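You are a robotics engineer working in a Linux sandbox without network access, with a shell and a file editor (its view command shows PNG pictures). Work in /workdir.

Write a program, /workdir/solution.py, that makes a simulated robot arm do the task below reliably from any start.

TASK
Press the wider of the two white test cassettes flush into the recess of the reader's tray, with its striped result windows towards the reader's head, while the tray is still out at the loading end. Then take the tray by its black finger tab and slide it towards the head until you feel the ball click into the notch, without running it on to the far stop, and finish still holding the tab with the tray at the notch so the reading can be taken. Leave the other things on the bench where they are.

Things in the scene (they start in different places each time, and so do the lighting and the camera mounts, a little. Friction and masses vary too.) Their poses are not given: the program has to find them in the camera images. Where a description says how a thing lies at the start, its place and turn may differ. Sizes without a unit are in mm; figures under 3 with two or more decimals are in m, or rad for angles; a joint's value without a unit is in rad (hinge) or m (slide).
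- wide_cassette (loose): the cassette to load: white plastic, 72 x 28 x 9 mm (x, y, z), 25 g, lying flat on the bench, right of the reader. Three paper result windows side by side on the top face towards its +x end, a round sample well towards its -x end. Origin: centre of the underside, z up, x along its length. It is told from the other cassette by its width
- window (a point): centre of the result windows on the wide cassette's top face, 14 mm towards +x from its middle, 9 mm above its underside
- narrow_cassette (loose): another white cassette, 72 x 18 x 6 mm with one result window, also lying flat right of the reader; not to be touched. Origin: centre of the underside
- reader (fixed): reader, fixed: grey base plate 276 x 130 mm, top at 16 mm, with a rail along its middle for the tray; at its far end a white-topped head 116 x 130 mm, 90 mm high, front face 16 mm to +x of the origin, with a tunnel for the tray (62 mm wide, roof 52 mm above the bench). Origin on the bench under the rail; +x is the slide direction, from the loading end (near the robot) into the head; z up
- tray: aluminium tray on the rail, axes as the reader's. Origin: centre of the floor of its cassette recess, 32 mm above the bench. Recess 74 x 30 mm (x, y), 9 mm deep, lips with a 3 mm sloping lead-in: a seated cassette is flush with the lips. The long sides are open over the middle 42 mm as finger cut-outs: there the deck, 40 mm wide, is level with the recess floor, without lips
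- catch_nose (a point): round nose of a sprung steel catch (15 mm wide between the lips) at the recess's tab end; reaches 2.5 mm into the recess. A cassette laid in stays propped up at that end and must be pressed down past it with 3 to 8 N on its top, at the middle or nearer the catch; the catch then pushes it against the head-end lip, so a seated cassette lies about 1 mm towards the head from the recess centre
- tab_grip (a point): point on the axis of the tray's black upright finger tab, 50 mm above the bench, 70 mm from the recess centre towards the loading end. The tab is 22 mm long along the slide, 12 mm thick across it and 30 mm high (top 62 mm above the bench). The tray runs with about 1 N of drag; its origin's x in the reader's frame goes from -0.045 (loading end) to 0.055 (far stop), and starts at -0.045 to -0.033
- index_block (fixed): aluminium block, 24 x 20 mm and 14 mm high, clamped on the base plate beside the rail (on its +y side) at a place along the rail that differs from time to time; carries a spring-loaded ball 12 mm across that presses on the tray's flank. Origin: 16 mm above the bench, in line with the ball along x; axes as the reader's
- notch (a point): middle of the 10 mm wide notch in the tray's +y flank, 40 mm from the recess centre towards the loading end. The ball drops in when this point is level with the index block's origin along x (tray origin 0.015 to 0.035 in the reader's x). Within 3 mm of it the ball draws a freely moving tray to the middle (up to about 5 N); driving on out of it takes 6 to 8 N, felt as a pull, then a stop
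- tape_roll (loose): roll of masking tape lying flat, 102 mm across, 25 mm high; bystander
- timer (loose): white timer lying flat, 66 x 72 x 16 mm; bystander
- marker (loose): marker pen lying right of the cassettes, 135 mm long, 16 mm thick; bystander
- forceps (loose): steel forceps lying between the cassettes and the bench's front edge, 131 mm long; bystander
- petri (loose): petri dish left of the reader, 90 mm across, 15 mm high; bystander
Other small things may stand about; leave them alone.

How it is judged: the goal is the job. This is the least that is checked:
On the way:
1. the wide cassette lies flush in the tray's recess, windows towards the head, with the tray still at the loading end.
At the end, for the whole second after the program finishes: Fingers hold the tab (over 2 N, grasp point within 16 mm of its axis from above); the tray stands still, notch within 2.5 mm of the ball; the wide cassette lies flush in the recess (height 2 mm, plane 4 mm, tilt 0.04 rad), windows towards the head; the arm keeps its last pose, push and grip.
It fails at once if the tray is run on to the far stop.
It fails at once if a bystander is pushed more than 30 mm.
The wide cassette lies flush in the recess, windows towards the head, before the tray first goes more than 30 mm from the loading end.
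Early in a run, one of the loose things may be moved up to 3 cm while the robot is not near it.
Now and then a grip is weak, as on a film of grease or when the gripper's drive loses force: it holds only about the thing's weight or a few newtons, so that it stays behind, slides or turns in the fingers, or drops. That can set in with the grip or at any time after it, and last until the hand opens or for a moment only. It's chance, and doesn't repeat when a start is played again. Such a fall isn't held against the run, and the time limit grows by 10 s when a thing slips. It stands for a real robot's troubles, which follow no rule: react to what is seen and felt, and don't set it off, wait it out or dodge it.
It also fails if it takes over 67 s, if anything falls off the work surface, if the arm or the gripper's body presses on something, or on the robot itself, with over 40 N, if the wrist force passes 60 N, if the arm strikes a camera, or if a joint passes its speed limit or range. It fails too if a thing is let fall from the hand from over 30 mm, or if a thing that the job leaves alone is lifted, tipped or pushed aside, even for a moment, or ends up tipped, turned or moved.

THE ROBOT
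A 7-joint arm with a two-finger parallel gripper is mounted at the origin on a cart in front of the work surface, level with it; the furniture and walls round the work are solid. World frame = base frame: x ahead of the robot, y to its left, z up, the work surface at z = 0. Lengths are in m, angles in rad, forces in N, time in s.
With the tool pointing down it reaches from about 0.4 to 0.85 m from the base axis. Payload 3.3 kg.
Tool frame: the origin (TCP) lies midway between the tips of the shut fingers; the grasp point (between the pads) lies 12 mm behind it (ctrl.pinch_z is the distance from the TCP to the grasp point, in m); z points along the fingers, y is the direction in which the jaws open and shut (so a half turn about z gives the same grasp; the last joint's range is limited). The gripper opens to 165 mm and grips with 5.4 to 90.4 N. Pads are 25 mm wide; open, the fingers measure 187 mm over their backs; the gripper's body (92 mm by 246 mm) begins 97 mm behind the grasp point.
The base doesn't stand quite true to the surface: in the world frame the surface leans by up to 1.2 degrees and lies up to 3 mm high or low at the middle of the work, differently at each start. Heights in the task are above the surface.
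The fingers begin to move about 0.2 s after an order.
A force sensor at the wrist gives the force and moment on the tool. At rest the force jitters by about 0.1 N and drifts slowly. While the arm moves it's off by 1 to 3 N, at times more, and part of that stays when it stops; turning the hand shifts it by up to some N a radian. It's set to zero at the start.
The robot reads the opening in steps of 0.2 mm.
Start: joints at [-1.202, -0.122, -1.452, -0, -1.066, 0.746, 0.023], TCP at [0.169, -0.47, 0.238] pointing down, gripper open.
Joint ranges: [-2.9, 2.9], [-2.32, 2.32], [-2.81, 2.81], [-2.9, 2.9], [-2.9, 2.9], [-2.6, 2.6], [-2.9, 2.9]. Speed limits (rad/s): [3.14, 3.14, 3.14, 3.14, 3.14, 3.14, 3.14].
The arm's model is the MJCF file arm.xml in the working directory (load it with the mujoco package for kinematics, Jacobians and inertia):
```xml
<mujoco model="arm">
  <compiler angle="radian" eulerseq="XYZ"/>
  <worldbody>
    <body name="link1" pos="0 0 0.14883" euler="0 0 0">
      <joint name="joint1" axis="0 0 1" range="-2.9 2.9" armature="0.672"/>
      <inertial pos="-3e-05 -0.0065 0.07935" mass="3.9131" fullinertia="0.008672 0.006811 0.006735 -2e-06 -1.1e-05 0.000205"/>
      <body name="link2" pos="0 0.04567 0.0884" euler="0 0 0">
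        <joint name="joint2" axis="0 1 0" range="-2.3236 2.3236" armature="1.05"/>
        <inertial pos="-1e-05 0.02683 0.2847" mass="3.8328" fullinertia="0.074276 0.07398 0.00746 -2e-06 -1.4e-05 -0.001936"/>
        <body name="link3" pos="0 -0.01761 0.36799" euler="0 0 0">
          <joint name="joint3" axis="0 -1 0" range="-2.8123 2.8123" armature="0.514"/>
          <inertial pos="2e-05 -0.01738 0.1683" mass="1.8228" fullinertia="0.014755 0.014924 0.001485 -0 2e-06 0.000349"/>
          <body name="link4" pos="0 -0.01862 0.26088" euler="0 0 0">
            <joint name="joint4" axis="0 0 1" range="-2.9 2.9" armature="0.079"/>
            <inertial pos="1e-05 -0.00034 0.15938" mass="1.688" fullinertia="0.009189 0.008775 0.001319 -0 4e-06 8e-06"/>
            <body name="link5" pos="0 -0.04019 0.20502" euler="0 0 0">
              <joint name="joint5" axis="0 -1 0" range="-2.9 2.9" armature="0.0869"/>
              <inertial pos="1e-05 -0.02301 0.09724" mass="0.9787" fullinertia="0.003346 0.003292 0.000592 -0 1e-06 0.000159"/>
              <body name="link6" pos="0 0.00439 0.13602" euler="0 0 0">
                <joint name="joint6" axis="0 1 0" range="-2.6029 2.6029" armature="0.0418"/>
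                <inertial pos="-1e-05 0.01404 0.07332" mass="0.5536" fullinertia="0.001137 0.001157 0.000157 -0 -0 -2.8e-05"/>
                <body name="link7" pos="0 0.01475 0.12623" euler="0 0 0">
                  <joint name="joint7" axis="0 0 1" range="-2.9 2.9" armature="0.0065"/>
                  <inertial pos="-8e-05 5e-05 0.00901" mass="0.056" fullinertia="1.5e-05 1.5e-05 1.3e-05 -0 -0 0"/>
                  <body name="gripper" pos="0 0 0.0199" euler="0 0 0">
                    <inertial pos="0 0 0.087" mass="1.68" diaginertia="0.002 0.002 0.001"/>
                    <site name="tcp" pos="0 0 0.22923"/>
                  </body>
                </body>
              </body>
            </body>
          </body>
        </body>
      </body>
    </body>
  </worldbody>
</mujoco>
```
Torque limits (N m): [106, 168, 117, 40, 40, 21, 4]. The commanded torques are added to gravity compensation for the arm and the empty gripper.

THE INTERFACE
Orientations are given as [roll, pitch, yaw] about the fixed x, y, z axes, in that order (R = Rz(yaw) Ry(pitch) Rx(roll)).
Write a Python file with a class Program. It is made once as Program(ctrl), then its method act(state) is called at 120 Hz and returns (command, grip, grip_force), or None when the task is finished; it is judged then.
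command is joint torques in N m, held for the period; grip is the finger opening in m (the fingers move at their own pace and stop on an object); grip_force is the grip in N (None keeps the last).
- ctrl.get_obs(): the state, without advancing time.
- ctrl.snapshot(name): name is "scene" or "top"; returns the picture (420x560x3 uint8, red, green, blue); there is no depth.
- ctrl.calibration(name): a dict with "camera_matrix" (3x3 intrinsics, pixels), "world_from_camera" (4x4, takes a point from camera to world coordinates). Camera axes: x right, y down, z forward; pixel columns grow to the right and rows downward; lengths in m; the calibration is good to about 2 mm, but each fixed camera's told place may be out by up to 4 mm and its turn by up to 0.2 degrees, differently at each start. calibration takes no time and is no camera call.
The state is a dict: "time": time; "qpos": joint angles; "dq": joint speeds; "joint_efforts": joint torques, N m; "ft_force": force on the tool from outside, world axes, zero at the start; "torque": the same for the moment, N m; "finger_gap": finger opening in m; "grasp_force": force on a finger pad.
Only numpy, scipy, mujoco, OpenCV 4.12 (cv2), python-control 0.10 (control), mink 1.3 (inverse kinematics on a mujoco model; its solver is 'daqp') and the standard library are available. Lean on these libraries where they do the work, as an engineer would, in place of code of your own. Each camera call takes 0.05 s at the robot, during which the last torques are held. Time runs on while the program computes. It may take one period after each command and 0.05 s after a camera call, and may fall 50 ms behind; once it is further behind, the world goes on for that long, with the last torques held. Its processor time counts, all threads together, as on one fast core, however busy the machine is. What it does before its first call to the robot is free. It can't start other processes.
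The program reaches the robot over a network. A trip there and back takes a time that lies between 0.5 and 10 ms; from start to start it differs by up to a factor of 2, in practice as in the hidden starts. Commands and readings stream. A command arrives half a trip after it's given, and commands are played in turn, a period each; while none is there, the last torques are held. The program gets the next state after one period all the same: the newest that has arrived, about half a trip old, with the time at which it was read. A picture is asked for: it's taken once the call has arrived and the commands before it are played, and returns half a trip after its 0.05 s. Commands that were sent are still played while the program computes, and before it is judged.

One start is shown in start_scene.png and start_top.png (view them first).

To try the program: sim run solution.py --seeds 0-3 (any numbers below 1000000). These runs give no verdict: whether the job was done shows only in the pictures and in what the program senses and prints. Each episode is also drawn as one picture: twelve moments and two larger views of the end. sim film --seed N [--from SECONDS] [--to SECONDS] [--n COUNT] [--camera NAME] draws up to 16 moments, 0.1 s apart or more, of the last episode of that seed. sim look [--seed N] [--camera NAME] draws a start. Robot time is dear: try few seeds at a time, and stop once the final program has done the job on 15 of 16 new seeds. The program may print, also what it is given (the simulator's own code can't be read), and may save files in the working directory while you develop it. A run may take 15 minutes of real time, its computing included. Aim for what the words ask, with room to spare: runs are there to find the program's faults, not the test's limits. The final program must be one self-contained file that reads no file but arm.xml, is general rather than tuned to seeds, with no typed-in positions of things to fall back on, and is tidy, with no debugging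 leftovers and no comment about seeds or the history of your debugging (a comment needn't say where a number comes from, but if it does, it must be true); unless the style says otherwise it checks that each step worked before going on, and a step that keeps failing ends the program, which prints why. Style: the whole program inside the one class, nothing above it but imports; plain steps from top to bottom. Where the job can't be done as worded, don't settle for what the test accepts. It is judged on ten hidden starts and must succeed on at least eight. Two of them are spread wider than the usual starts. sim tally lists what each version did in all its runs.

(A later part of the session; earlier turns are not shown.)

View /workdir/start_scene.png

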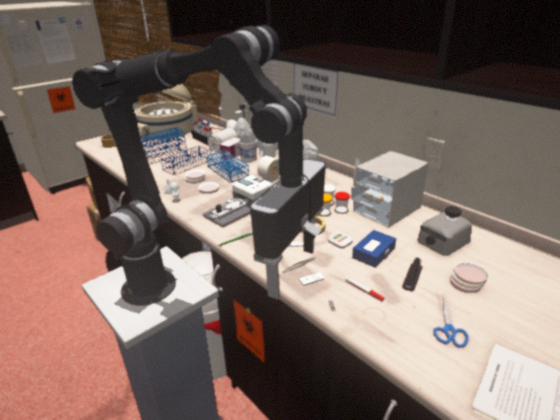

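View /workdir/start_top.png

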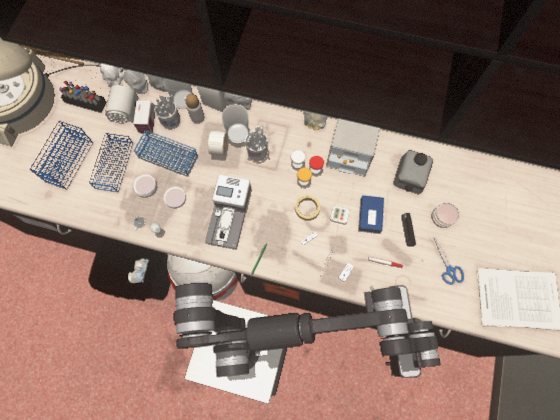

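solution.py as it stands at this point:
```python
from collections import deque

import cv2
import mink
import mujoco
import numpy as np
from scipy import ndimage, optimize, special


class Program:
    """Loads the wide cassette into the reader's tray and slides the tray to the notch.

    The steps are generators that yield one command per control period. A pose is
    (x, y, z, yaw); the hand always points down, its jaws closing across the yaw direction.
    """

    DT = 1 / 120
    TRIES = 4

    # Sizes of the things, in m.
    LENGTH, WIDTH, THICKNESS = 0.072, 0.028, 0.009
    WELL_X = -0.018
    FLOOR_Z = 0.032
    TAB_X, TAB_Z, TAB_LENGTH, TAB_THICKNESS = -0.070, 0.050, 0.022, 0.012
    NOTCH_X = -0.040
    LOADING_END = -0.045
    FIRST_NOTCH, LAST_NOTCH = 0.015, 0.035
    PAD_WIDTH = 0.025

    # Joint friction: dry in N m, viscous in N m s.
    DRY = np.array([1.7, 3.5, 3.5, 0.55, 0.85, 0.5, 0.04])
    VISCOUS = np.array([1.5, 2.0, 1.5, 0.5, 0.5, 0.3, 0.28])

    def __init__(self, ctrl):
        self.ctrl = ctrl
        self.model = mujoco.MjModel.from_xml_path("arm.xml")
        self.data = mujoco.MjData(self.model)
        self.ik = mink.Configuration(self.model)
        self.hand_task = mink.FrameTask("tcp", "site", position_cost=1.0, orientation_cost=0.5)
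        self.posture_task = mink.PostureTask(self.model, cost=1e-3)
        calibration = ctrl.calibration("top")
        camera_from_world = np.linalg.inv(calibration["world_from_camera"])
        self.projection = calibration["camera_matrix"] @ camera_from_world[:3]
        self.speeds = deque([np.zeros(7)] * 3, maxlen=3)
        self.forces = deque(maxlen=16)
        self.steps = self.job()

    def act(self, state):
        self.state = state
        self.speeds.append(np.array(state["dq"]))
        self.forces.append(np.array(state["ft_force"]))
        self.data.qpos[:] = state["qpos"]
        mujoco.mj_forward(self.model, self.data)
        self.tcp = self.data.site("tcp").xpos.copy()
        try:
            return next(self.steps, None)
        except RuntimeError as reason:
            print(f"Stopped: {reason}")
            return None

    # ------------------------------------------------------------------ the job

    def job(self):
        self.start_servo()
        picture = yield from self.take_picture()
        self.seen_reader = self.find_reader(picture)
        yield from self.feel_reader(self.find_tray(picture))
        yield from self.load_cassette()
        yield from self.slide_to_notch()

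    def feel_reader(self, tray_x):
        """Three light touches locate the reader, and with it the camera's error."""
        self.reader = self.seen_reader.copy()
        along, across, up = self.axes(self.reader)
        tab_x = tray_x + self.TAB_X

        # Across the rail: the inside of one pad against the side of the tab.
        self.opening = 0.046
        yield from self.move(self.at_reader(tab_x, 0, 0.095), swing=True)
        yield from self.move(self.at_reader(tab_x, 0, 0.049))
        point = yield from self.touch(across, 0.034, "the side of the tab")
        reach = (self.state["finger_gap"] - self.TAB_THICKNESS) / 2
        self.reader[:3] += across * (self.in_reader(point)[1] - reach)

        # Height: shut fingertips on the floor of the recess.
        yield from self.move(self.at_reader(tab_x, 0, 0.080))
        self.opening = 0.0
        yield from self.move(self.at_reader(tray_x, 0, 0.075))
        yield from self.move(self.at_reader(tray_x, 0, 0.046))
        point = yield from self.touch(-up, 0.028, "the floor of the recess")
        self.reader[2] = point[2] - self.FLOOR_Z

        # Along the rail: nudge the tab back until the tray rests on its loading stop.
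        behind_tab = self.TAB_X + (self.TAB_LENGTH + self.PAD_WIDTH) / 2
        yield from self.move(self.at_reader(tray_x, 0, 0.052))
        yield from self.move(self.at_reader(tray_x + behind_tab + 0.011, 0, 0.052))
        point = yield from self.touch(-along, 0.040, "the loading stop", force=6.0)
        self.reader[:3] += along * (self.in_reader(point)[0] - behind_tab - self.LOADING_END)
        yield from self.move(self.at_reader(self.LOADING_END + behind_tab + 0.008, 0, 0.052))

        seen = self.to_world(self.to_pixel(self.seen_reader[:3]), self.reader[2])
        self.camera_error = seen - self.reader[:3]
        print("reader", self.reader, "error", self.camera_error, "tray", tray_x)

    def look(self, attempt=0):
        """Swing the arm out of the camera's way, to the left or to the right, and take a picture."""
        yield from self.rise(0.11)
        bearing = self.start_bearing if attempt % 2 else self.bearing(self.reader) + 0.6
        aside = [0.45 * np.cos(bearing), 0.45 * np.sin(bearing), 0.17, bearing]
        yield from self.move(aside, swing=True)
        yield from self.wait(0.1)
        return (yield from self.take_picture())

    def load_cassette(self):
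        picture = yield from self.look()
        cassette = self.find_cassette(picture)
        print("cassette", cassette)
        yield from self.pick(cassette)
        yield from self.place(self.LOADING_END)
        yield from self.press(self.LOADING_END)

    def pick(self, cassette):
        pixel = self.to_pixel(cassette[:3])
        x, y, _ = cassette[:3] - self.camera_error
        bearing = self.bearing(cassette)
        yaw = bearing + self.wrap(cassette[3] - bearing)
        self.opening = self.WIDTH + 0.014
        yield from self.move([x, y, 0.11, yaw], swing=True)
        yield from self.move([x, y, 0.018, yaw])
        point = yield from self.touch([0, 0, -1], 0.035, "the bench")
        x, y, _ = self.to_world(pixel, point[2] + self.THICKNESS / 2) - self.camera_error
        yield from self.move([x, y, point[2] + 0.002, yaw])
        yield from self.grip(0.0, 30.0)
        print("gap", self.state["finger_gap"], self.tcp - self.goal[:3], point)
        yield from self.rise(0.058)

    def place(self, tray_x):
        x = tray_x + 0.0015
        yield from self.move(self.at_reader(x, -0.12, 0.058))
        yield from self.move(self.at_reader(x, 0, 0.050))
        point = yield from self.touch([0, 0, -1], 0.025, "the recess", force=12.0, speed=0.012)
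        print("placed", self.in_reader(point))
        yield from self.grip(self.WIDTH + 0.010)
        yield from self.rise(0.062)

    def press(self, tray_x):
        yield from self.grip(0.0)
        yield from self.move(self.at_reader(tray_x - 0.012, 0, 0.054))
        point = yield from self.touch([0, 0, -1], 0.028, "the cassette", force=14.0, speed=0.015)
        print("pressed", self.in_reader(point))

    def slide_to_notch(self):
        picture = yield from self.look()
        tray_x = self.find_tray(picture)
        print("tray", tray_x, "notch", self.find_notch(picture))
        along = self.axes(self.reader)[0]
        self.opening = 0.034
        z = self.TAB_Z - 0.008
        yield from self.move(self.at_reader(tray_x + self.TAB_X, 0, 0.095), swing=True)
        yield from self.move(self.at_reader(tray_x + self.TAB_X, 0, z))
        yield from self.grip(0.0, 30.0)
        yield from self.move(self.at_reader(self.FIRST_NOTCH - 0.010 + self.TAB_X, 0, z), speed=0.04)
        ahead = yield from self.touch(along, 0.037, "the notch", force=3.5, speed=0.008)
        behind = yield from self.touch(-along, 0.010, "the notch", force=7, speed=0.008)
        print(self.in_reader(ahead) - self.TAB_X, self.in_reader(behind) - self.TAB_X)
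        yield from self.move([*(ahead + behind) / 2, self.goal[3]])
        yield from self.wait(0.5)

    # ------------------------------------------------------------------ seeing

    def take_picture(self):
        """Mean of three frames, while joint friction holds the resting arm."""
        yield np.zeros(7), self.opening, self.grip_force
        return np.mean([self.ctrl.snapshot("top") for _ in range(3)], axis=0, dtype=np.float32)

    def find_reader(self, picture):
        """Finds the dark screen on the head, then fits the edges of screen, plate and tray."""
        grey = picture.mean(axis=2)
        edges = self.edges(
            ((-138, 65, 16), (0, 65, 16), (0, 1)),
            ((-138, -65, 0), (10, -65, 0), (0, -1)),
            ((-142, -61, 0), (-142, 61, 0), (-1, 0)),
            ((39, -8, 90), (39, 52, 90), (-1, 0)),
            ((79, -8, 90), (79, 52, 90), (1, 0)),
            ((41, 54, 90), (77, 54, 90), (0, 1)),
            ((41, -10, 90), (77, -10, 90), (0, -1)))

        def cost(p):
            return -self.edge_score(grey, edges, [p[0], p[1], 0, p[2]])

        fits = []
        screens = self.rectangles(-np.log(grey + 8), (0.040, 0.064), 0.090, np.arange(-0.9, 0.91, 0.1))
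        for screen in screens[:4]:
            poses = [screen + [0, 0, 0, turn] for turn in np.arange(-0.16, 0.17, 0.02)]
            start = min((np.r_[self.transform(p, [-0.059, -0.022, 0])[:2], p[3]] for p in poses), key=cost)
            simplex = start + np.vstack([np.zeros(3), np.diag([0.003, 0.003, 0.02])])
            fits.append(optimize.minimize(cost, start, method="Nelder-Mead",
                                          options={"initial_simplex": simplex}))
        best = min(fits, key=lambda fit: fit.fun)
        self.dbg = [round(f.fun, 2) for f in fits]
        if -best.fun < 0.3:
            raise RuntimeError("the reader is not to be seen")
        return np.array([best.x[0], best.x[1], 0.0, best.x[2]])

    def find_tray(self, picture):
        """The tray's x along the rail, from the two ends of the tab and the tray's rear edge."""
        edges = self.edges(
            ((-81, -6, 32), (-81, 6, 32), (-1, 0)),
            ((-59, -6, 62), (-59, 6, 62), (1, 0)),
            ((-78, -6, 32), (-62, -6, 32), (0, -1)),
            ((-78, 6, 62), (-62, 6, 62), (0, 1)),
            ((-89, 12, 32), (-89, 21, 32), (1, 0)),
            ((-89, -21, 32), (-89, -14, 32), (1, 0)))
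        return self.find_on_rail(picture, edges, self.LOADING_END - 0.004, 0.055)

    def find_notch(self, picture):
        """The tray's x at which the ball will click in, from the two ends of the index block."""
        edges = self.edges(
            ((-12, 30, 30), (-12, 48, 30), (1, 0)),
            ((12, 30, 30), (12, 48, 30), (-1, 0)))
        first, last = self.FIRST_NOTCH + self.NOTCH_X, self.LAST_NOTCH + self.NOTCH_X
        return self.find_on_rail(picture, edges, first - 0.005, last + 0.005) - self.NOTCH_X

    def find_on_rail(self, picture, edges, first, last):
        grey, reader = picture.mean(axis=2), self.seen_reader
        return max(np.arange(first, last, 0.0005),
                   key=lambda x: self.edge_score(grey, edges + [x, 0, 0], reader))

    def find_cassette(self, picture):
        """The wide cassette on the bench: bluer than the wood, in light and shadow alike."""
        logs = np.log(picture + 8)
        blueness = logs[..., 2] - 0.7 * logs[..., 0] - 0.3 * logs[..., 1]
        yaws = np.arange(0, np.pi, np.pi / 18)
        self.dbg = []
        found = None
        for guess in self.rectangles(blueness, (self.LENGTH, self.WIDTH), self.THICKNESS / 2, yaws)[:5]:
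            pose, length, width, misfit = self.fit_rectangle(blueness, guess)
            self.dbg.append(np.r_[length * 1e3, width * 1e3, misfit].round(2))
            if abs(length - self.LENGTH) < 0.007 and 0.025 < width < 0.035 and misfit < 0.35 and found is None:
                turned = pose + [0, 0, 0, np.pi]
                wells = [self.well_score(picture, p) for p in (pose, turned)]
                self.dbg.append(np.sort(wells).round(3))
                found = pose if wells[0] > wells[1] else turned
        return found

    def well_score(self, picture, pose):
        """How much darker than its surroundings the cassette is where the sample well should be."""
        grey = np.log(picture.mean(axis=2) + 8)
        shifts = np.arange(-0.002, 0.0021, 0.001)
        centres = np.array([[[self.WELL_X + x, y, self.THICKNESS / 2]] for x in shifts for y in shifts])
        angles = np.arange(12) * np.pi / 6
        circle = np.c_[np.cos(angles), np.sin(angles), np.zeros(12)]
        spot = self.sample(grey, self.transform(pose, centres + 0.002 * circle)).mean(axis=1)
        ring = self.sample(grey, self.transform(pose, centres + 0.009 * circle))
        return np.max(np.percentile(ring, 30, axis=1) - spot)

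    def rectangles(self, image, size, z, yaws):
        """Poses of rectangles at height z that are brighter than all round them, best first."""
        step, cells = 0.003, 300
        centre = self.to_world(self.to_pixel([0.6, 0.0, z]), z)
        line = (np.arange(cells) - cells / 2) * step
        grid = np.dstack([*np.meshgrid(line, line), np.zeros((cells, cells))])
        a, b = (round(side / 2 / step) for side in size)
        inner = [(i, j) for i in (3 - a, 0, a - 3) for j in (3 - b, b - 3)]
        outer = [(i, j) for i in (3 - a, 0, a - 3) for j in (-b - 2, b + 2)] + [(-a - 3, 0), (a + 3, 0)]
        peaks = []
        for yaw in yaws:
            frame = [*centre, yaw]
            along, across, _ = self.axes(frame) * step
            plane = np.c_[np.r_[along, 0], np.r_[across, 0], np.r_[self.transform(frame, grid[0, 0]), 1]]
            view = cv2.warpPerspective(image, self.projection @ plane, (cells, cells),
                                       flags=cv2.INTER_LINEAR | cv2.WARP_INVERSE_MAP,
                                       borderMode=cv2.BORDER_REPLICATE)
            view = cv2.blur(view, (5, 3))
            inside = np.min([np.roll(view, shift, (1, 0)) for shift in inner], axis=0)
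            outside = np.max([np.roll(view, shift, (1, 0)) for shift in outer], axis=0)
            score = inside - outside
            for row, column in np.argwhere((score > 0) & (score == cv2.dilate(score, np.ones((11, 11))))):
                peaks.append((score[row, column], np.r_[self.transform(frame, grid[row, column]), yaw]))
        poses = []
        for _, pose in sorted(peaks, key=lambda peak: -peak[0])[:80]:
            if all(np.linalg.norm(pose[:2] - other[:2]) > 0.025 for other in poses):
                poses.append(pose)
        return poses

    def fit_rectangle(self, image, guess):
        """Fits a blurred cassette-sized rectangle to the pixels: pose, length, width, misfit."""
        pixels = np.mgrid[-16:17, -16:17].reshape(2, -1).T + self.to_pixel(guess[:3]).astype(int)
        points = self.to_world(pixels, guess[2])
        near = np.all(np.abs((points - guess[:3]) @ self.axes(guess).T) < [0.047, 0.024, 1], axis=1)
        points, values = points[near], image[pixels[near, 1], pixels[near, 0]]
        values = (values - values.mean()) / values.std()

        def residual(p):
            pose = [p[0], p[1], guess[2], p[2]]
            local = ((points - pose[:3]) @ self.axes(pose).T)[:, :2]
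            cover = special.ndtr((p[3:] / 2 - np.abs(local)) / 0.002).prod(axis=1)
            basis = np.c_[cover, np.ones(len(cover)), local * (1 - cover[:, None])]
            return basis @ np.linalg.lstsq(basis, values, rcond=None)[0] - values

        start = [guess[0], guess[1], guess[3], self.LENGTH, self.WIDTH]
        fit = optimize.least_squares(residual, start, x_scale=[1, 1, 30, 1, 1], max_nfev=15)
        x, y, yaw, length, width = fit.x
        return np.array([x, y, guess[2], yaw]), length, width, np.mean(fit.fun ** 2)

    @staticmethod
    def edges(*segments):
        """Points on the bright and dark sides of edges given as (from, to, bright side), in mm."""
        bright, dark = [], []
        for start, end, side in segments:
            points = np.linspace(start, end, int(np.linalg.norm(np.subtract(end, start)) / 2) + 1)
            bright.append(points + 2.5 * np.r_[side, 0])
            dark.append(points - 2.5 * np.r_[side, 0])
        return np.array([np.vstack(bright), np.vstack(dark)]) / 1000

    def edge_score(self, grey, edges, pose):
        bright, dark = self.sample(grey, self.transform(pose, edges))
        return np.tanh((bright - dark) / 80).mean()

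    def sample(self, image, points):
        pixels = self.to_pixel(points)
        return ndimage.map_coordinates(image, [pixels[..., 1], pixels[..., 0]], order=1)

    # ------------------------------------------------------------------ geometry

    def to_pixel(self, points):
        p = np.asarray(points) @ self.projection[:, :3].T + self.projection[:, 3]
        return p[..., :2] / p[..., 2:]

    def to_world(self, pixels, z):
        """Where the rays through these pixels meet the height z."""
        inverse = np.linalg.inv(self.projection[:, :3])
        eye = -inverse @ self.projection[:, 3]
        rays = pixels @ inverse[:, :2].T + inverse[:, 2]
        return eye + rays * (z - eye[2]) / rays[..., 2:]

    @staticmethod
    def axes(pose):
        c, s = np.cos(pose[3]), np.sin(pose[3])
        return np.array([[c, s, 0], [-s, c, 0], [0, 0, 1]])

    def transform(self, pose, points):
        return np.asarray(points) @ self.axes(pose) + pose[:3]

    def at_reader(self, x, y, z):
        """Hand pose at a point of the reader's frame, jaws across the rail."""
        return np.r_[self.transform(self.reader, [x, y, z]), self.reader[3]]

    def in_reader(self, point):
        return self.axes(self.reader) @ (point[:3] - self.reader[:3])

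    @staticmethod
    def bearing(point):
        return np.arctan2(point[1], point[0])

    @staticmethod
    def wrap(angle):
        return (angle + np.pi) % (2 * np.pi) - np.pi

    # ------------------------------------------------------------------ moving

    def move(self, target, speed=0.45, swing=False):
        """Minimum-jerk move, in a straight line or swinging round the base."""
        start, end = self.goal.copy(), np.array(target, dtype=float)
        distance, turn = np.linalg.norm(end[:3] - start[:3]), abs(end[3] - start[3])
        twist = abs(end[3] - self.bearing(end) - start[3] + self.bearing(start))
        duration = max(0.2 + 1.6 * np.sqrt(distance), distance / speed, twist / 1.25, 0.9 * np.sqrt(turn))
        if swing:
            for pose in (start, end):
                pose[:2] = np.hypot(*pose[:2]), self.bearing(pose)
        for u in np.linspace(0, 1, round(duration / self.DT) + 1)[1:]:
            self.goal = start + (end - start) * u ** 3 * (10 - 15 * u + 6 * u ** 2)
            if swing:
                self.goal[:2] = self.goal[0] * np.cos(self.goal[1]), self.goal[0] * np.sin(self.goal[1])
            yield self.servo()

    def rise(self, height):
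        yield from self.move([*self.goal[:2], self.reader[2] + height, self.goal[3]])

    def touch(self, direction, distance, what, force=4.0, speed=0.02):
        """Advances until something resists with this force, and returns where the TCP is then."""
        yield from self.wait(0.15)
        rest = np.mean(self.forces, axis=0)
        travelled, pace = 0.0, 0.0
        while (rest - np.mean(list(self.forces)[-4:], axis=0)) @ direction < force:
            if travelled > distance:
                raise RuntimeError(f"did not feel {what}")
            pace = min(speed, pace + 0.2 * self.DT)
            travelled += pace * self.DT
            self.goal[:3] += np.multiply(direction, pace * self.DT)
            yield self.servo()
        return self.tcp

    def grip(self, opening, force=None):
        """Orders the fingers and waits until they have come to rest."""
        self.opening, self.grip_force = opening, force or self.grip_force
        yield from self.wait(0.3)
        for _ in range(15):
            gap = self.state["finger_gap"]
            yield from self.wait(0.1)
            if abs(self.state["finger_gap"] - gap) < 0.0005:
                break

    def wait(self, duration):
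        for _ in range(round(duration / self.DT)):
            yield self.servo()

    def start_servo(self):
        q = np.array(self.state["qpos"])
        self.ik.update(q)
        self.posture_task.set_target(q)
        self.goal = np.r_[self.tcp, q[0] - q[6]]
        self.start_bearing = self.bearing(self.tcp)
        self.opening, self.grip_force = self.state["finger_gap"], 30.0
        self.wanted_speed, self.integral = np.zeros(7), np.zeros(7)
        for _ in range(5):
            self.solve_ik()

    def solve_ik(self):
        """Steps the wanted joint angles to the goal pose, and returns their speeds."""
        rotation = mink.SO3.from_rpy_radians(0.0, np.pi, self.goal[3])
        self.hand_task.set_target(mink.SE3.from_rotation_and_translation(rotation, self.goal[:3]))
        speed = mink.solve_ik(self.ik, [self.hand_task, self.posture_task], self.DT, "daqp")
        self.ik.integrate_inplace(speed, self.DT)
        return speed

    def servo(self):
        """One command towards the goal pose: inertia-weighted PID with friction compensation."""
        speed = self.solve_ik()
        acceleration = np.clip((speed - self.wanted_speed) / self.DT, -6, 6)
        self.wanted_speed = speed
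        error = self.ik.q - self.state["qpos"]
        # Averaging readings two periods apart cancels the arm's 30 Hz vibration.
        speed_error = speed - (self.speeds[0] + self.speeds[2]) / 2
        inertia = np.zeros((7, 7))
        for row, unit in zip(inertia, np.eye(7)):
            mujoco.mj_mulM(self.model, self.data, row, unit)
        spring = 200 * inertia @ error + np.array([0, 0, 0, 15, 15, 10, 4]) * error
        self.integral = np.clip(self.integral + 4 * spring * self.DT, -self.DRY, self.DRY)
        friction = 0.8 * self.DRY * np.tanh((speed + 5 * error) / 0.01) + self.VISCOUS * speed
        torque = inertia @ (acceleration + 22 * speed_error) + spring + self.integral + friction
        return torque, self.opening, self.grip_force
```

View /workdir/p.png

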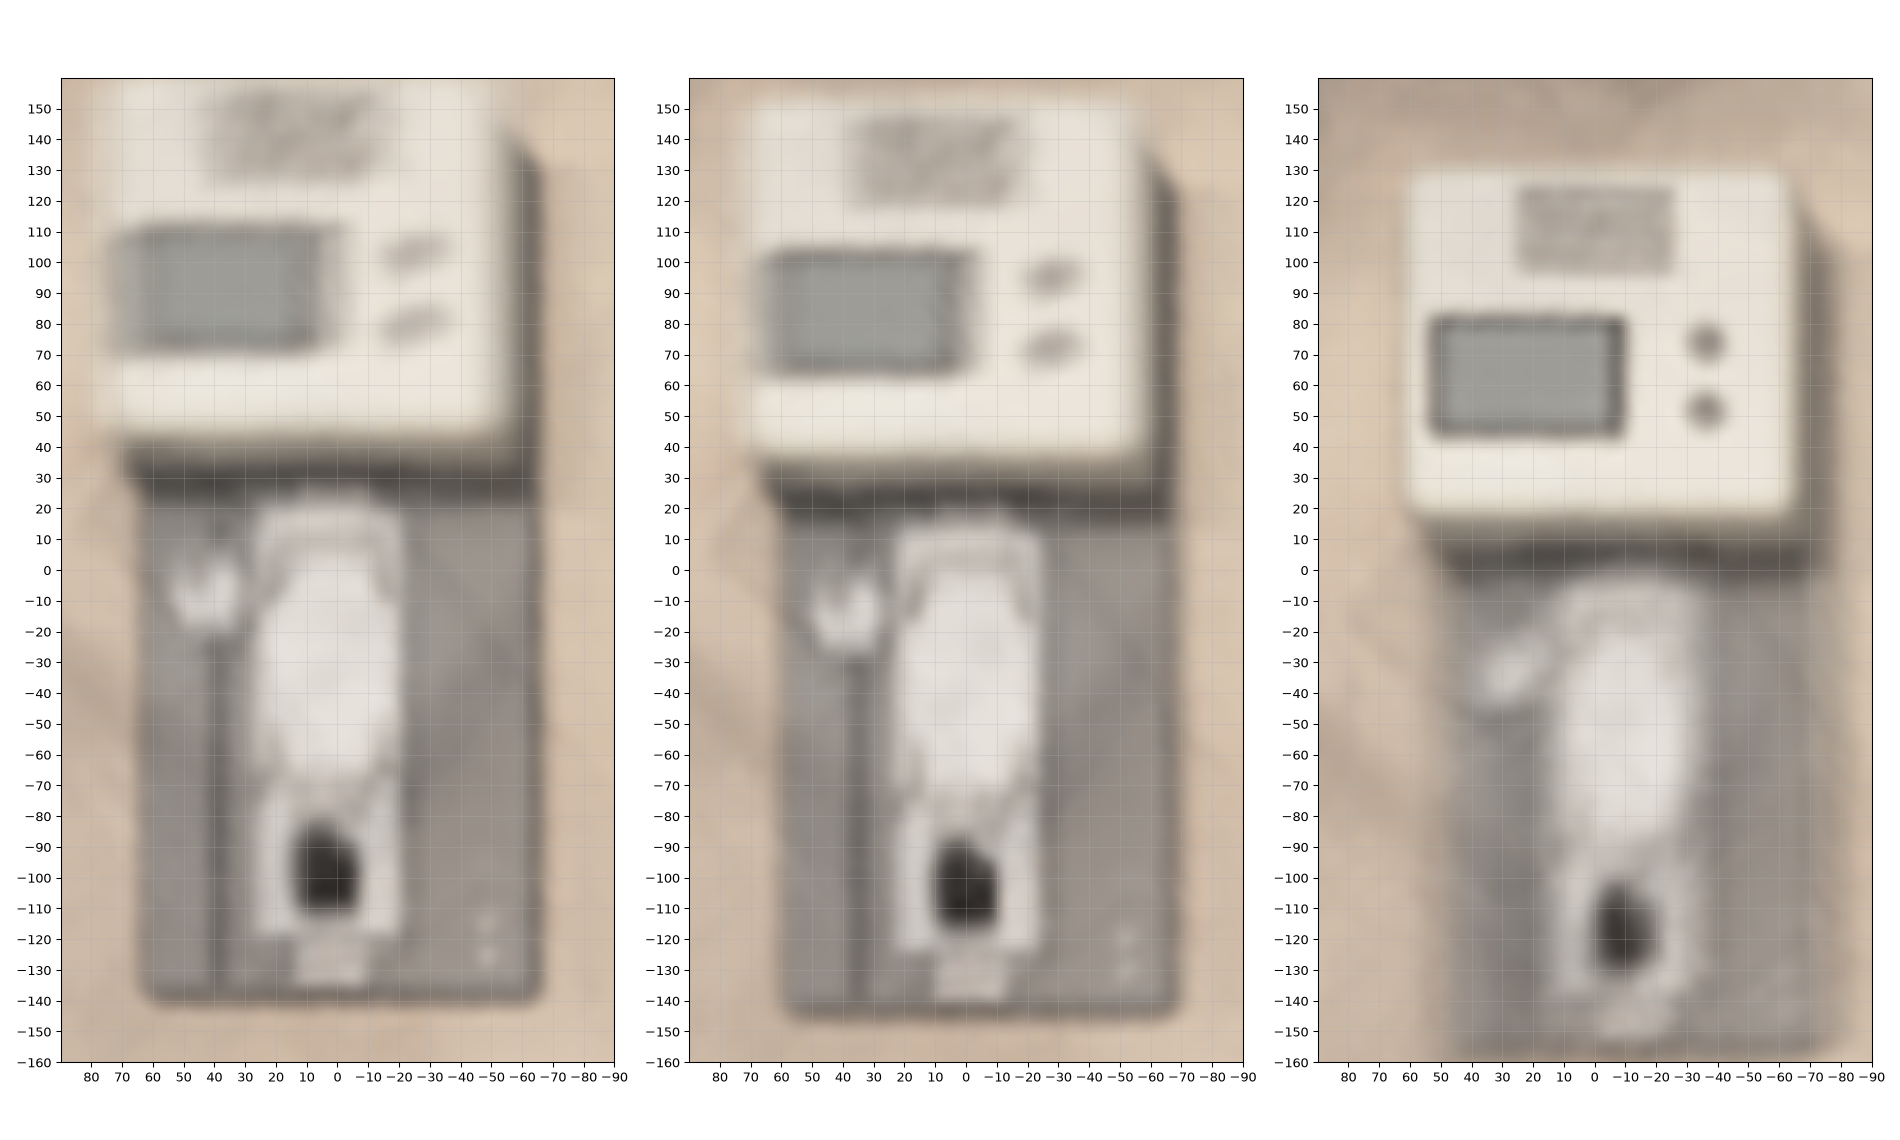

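```bash
cd /workdir; cat > ed.py <<'E'
import re
def rep(name,new,f='solution.py'):
    s=open(f).read();m=re.search(r'    def %s\(.*?\n(?=\n    (def |@|# ---)|\Z)'%name,s,re.S);open(f,'w').write(s[:m.start()]+new.lstrip('\n')+s[m.end():])
def sub(a,b,f='solution.py'):
    s=open(f).read();assert s.count(a)==1,(a,s.count(a));open(f,'w').write(s.replace(a,b))
E
python3 - <<'E'
from ed import *
s=open('solution.py').read();a=s.index('        fits = []');b=s.index('        if -best.fun < 0.3')
sub(s[a:b],'''        screens = self.rectangles(-np.log(grey + 8), (0.040, 0.064), 0.090, np.arange(-0.9, 0.91, 0.1))
        poses = [screen + [0, 0, 0, turn] for screen in screens for turn in np.arange(-0.24, 0.25, 0.02)]
        start = min((np.r_[self.transform(p, [-0.059, -0.022, 0])[:2], p[3]] for p in poses), key=cost)
        simplex = start + np.vstack([np.zeros(3), np.diag([0.003, 0.003, 0.02])])
        best = optimize.minimize(cost, start, method="Nelder-Mead", options={"initial_simplex": simplex})
        self.dbg = [round(best.fun, 2), len(screens)]
''')
sub('[:80]','[:200]');sub('-best.fun < 0.3','-best.fun < 0.25')
rep('find_cassette','''
    def find_cassette(self, picture):
        """The wide cassette on the bench: bluer than the wood, in light and shadow alike."""
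        logs = np.log(picture + 8)
        blueness = logs[..., 2] - 0.7 * logs[..., 0] - 0.3 * logs[..., 1]
        flanks = np.array([[x, y, 0] for x in np.linspace(-0.03, 0.03, 9) for y in (-0.008, 0.008)])
        yaws = np.arange(0, np.pi, np.pi / 18)
        self.dbg = []
        found = None
        for guess in self.rectangles(blueness, (self.LENGTH, self.WIDTH), self.THICKNESS / 2, yaws)[:20]:
            on, beside = self.sample(logs[..., 2], self.transform(guess, [flanks, flanks * [1, 3, 1]]))
            if not -0.04 < np.median(on - beside) < 0.5 or not 0.3 < np.hypot(*guess[:2]) < 0.85:
                continue
            pose, length, width, misfit = self.fit_rectangle(blueness, guess)
            self.dbg.append(np.r_[length * 1e3, width * 1e3, misfit, np.median(on - beside)].round(2))
            if abs(length - self.LENGTH) < 0.007 and 0.024 < width < 0.033 and misfit < 0.35:
                turned = pose + [0, 0, 0, np.pi]
                wells = [self.well_score(picture, p) for p in (pose, turned)]
                self.dbg.append(np.sort(wells).round(3))
                if found is None: found = pose if wells[0] > wells[1] else turned
        return found
''')
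E
python3 tv.py
```

View /workdir/p.png

```text
0 [ 0.5761  0.1628  0.     -0.1924] [-0.6 52. ] -0.0395 0.0305 t=0.15
      [ 0.4205 -0.1789  0.0045  5.1422] [72.97 29.17  0.09  0.15] [0.014 0.219] [72.97 17.39  0.09  0.07] [67.65 46.69  0.76  0.03] [126.14  33.09   0.61   0.09] [72.31 21.23  0.27 -0.03] [70.   26.82  0.82 -0.04] [65.3  23.36  0.77  0.09] [92.56 87.19  0.39  0.08] [65.99 32.53  0.51  0.38] t=0.12
1 [0.4999 0.2522 0.     0.3152] [-0.55 52.  ] -0.0385 0.0205 t=0.15
      [ 0.4422 -0.0682  0.0045  3.9975] [73.69 28.18  0.11  0.26] [-0.009  0.262] [71.39 16.61  0.11  0.09] [56.94 27.99  0.32  0.01] [857.31  32.19   0.81   0.02] [62.25 23.65  0.76  0.12] [78.44 35.24  0.88  0.09] [46.94 30.96  0.17  0.1 ] [91.69 27.81  0.14  0.12] t=0.12
2 [ 0.5914  0.1593  0.     -0.1332] [-0.53 55.  ] -0.0420 0.0260 t=0.16
      [ 0.4219 -0.38    0.0045  3.0945] [71.67 28.16  0.06  0.2 ] [0.021 0.152] [71.43 17.27  0.14  0.07] [67.44 34.88  0.79  0.15] [45.1  29.01  0.18  0.03] [94.92 46.81  0.61  0.16] [81.07 47.71  0.51  0.01] [62.55 31.1   0.33  0.09] [60.51 31.01  0.28  0.14] [79.65 20.69  0.28  0.13] [67.62 47.32  0.36  0.05] t=0.14
3 [0.5213 0.1456 0.     0.2532] [-0.59 53.  ] -0.0355 0.0230 t=0.15
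      [ 0.5435 -0.157   0.0045  1.785 ] [73.49 25.98  0.79  0.05] [69.   28.05  0.14  0.15] [0.072 0.202] [84.3  31.88  0.8   0.06] [71.55 17.26  0.18  0.04] [49.19 30.02  0.14 -0.02] [60.65 17.38  0.23 -0.03] [64.49 27.83  0.78  0.08] [88.16 10.21  0.07 -0.03] [95.75 30.42  0.12  0.14] [59.82 32.6   0.41  0.27] t=0.14
4 [0.5532 0.1472 0.     0.0493] [-0.67 58.  ] -0.0345 0.0215 t=0.16
      [ 0.5054 -0.2522  0.0045  1.2664] [71.68 27.76  0.07  0.13] [-0.013  0.2  ] [79.04 25.6   0.8   0.01] [70.02 18.04  0.21  0.02] [61.27 32.25  0.48 -0.02] [91.62 51.48  0.33  0.25] [63.94 17.13  0.97 -0.02] [594.96  37.97   0.4    0.11] [80.02 16.28  0.5   0.1 ] [61.96 40.17  0.24  0.1 ] [68.69 37.07  0.66  0.01] [67.15 32.82  0.59  0.31] t=0.15
5 [0.5695 0.105  0.     0.2336] [-0.64 54.  ] -0.0370 0.0220 t=0.15
      [ 0.4848 -0.1417  0.0045  1.0645] [71.57 28.05  0.1   0.12] [0.019 0.147] [85.15 32.59  0.13  0.29] [72.01 17.74  0.11  0.04] [ 66.41 370.76   0.3    0.  ] [61.12 47.    0.43  0.28] [90.43 30.71  0.13  0.15] [68.02 26.3   0.38  0.14] [ 74.5  552.43   0.78   0.  ] [62.29 50.23  0.6  -0.  ] [69.17 34.62  0.7   0.03] [72.65 33.55  0.5   0.02] t=0.15
6 [0.5173 0.167  0.     0.0018] [-0.53 51.  ] -0.0365 0.0335 t=0.15
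      [ 0.5313 -0.069   0.0045  3.1519] [74.19 28.36  0.05  0.1 ] [0.009 0.116] [64.84 29.68  0.67 -0.01] [72.63 18.02  0.07  0.03] [88.52 38.07  0.13  0.35] [117.47  31.73   0.53   0.03] [63.79 17.89  0.22 -0.02] [45.07 30.8   0.18  0.03] [76.32 32.37  0.9  -0.02] [85.79 46.64  0.28  0.15] [80.05 69.84  0.12  0.03] t=0.14
7 [0.5846 0.1385 0.     0.2618] [-0.58 56.  ] -0.0405 0.0270 t=0.16
      [ 0.4281 -0.0566  0.0045  0.515 ] [73.34 28.68  0.02  0.32] [-0.009  0.293] [73.54 18.35  0.02  0.09] [64.43 30.58  0.85  0.06] [48.85 30.17  0.16 -0.  ] [61.63 58.17  0.28  0.  ] [93.93 28.97  0.15  0.13] [97.35 31.42  0.49  0.03] t=0.12
8 [ 0.5248  0.2556  0.     -0.0343] [-0.59 56.  ] -0.0400 0.0300 t=0.16
      [ 0.4188 -0.2285  0.0045  2.7372] [71.29 28.5   0.13  0.12] [0.007 0.158] [71.88 17.71  0.2   0.09] [76.76 29.24  0.92 -0.03] [75.61  8.3   0.63 -0.03] [95.57 35.36  0.16  0.37] [ 71.22 610.19   0.27   0.08] [78.67 18.01  0.5   0.11] [68.41 32.42  0.59  0.29] [402.27  30.83   0.57   0.02] [73.02 23.09  0.89  0.14] [81.61 34.26  0.79  0.06] [699.    42.31   0.33   0.08] t=0.16
9 [0.5229 0.1632 0.     0.222 ] [-0.57 61.  ] -0.0440 0.0280 t=0.17
      [ 0.6083 -0.1973  0.0045  4.7455] [72.17 27.99  0.07  0.17] [-0.006  0.106] [71.83 17.24  0.12  0.08] [69.97 25.36  0.65  0.02] [63.14 26.01  0.14  0.  ] [88.67 28.68  0.15  0.21] [89.48 27.54  0.11  0.17] [62.19 17.23  0.65  0.07] [86.98 33.97  0.93  0.06] [44.59 29.63  0.17  0.  ] [66.98 35.17  0.47  0.25] t=0.14
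10 [ 0.6019  0.1351  0.     -0.1289] [-0.54 55.  ] -0.0400 0.0235 t=0.16
      [ 0.5091 -0.2665  0.0045  3.7311] [72.73 28.53  0.1   0.23] [0.004 0.208] [72.21 17.13  0.18  0.03] [80.68 31.56  0.19  0.37] [64.23 35.49  0.46  0.26] [63.14 26.72  0.74  0.1 ] [93.16 28.92  0.27  0.16] [103.67  31.15   0.51   0.02] t=0.12
11 [0.5727 0.2002 0.     0.3341] [-0.49 54.  ] -0.0455 0.0200 t=0.16
      [ 0.537  -0.2425  0.0045  4.0041] [71.8  28.64  0.07  0.16] [0.033 0.224] [70.93 28.36  0.68  0.03] [69.38 34.24  0.83  0.  ] [71.99 17.09  0.08  0.11] [80.42 11.41  0.08  0.02] [32.18 27.33  0.98  0.06] [60.41 21.85  0.38  0.09] [46.72 30.29  0.17  0.02] [90.5  54.65  0.16  0.  ] [91.65 30.5   0.72  0.03] t=0.14
12 [ 0.4977  0.2831  0.     -0.0941] [-0.67 53.  ] -0.0350 0.0220 t=0.15
      [ 0.5278 -0.1847  0.0045  1.1817] [72.59 28.92  0.07  0.15] [-0.008  0.202] [72.76 18.48  0.07  0.09] [67.09 27.09  0.73  0.06] [70.41 36.76  0.75  0.05] [420.77  30.26   0.15   0.13] [44.63 30.16  0.14  0.04] [340.87  34.71   0.59   0.03] [94.83 34.25  0.66  0.03] [67.78 33.63  0.6   0.3 ] t=0.13
13 [0.5772 0.1594 0.     0.0578] [-0.57 48.  ] -0.0390 0.0165 t=0.15
      [ 0.6263 -0.0528  0.0045  0.0466] [72.55 27.3   0.07  0.16] [0.017 0.227] [71.87 17.58  0.07  0.11] [67.9  34.52  0.15  0.11] [47.58 30.94  0.16  0.02] [65.25 18.19  0.26 -0.01] [84.44 26.45  0.75  0.04] [72.67 37.67  0.18  0.47] [62.62 23.95  0.78  0.15] [66.22 33.62  0.42  0.28] [88.67 60.21  0.48  0.04] [95.53 28.14  0.14  0.2 ] [95.79 87.26  0.08  0.03] t=0.16
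14 [0.5641 0.0634 0.     0.2597] [-0.62 55.  ] -0.0375 0.0265 t=0.17
      [ 0.4323 -0.2534  0.0045  0.8798] [72.   26.36  0.17  0.28] [0.019 0.152] [71.23 17.73  0.13  0.1 ] [68.48 27.51  0.77  0.07] [88.81 20.32  0.92  0.43] [62.75 28.23  0.45  0.27] [ 91.04 192.82   0.45   0.02] [838.68  54.66   0.03  -0.01] [80.44 28.29  0.42  0.3 ] t=0.13
15 [ 0.4699  0.2269  0.     -0.1844] [-0.58 49.  ] -0.0395 0.0255 t=0.14
      [ 0.4046 -0.2713  0.0045  5.3634] [87.16 31.91  0.18  0.25] [72.53 26.88  0.1   0.19] [-0.009  0.11 ] [88.28 16.7   0.37  0.07] [68.78 17.1   0.35  0.02] [65.3  55.86  0.33  0.  ] [78.46 52.97  0.31  0.18] [68.09 31.38  0.51  0.32] [78.5  33.88  0.42  0.03] [68.12 22.98  0.64  0.02] [492.34  18.98   0.75   0.02] [81.47 27.52  0.32  0.02] t=0.15
16 [ 0.5781  0.1732  0.     -0.0074] [-0.63 66.  ] -0.0445 0.0270 t=0.18
      [ 0.4953 -0.2028  0.0045  1.603 ] [71.58 28.78  0.11  0.11] [0.01  0.171] [74.17 26.24  0.81  0.14] [55.56 29.28  0.93  0.02] [70.32 17.18  0.09  0.04] [ 63.27 434.02   0.33   0.  ] [82.22 31.49  0.41  0.32] [70.49 31.56  0.25  0.07] [-0.007  0.001] [100.97  27.4    0.1    0.17] [1246.93   54.07    0.77    0.  ] [89.1  32.73  0.34  0.04] [81.42 23.58  0.26  0.11] [400.11  23.14   0.45   0.05] t=0.16
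17 [ 0.5255  0.088   0.     -0.2007] [-0.5 46. ] -0.0340 0.0260 t=0.14
      [ 0.5535 -0.1047  0.0045  1.6677] [71.81 28.65  0.07  0.2 ] [0.009 0.204] [72.11 18.1   0.04  0.09] [64.13 24.02  0.7   0.09] [100.02  23.93   0.8    0.04] [47.24 30.98  0.17  0.09] [82.8  31.19  0.39  0.3 ] t=0.11
18 [ 0.4662  0.2446  0.     -0.1825] [-0.58 66.  ] -0.0450 0.0280 t=0.17
      [ 0.4366 -0.244   0.0045  3.092 ] [71.88 27.39  0.08  0.16] [0.004 0.265] [81.42 24.99  0.76  0.13] [71.26 17.56  0.08  0.12] [58.35 23.05  0.34 -0.01] [48.79 31.62  0.15  0.07] [64.76 25.04  0.76  0.14] [92.53 28.14  0.17  0.32] [93.61 32.58  0.64  0.03] t=0.12
19 [0.5544 0.2357 0.     0.106 ] [-0.55 54.  ] -0.0460 0.0240 t=0.15
      [ 0.4065 -0.119   0.0045  1.5057] [72.36 28.68  0.05  0.18] [-0.005  0.284] [72.14 18.15  0.06  0.11] [62.61 20.41  0.71  0.12] [46.23 31.4   0.13  0.01] [76.37 25.99  0.22  0.2 ] [-0.007 -0.006] [61.42 36.61  0.48  0.31] t=0.12
20 [ 0.5241  0.1846  0.     -0.1348] [-0.38 63.  ] -0.0345 0.0220 t=0.17
      [ 0.4565 -0.2138  0.0045  0.1851] [72.83 29.44  0.07  0.21] [0.038 0.196] [72.34 18.96  0.06  0.05] [68.24 17.56  0.29  0.02] [67.5  24.92  0.82  0.1 ] [47.63 33.08  0.17  0.47] [133.01  30.32   0.23  -0.04] [91.38 60.74  0.15  0.01] [61.14 23.78  0.42  0.05] t=0.12
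21 [0.5811 0.1895 0.     0.1838] [-0.55 47.  ] -0.0375 0.0260 t=0.15
      [ 0.5259 -0.0886  0.0045  1.2662] [72.29 28.25  0.05  0.14] [0.015 0.163] [73.63 18.5   0.07  0.1 ] [76.01 21.77  0.96  0.06] [43.23 30.64  0.14  0.07] [86.69 24.64  0.12  0.08] [79.21 24.77  0.9   0.02] [77.03  7.85  0.56  0.  ] [75.81 21.46  0.35  0.09] [88.35 44.77  0.72  0.04] [262.41  33.98   0.35   0.05] t=0.14
22 [0.5986 0.0805 0.     0.1597] [-0.65 50.  ] -0.0455 0.0230 t=0.15
      [ 0.5155 -0.244   0.0045  3.1559] [72.45 27.46  0.11  0.13] [0.013 0.183] [81.74  9.62  0.58 -0.01] [69.86 17.67  0.15  0.03] [ 75.54 612.65   0.31   0.04] [96.36 38.77  0.32  0.31] [67.02 28.82  0.76  0.07] [65.35 35.06  0.6   0.34] [79.91 40.81  0.4   0.02] [92.06 40.12  0.13  0.04] t=0.13
23 [ 0.5775  0.0939  0.     -0.1294] [-0.44 63.  ] -0.0370 0.0270 t=0.18
      [ 0.4698 -0.0727  0.0045  1.069 ] [73.64 29.75  0.13  0.27] [-0.012  0.197] [71.71 21.11  0.17  0.09] [69.81 17.67  0.35 -0.02] [47.38 31.71  0.2   0.12] [64.34 25.99  0.8   0.22] [59.46 20.84  0.4   0.11] [77.6  50.74  0.48  0.27] t=0.12
```

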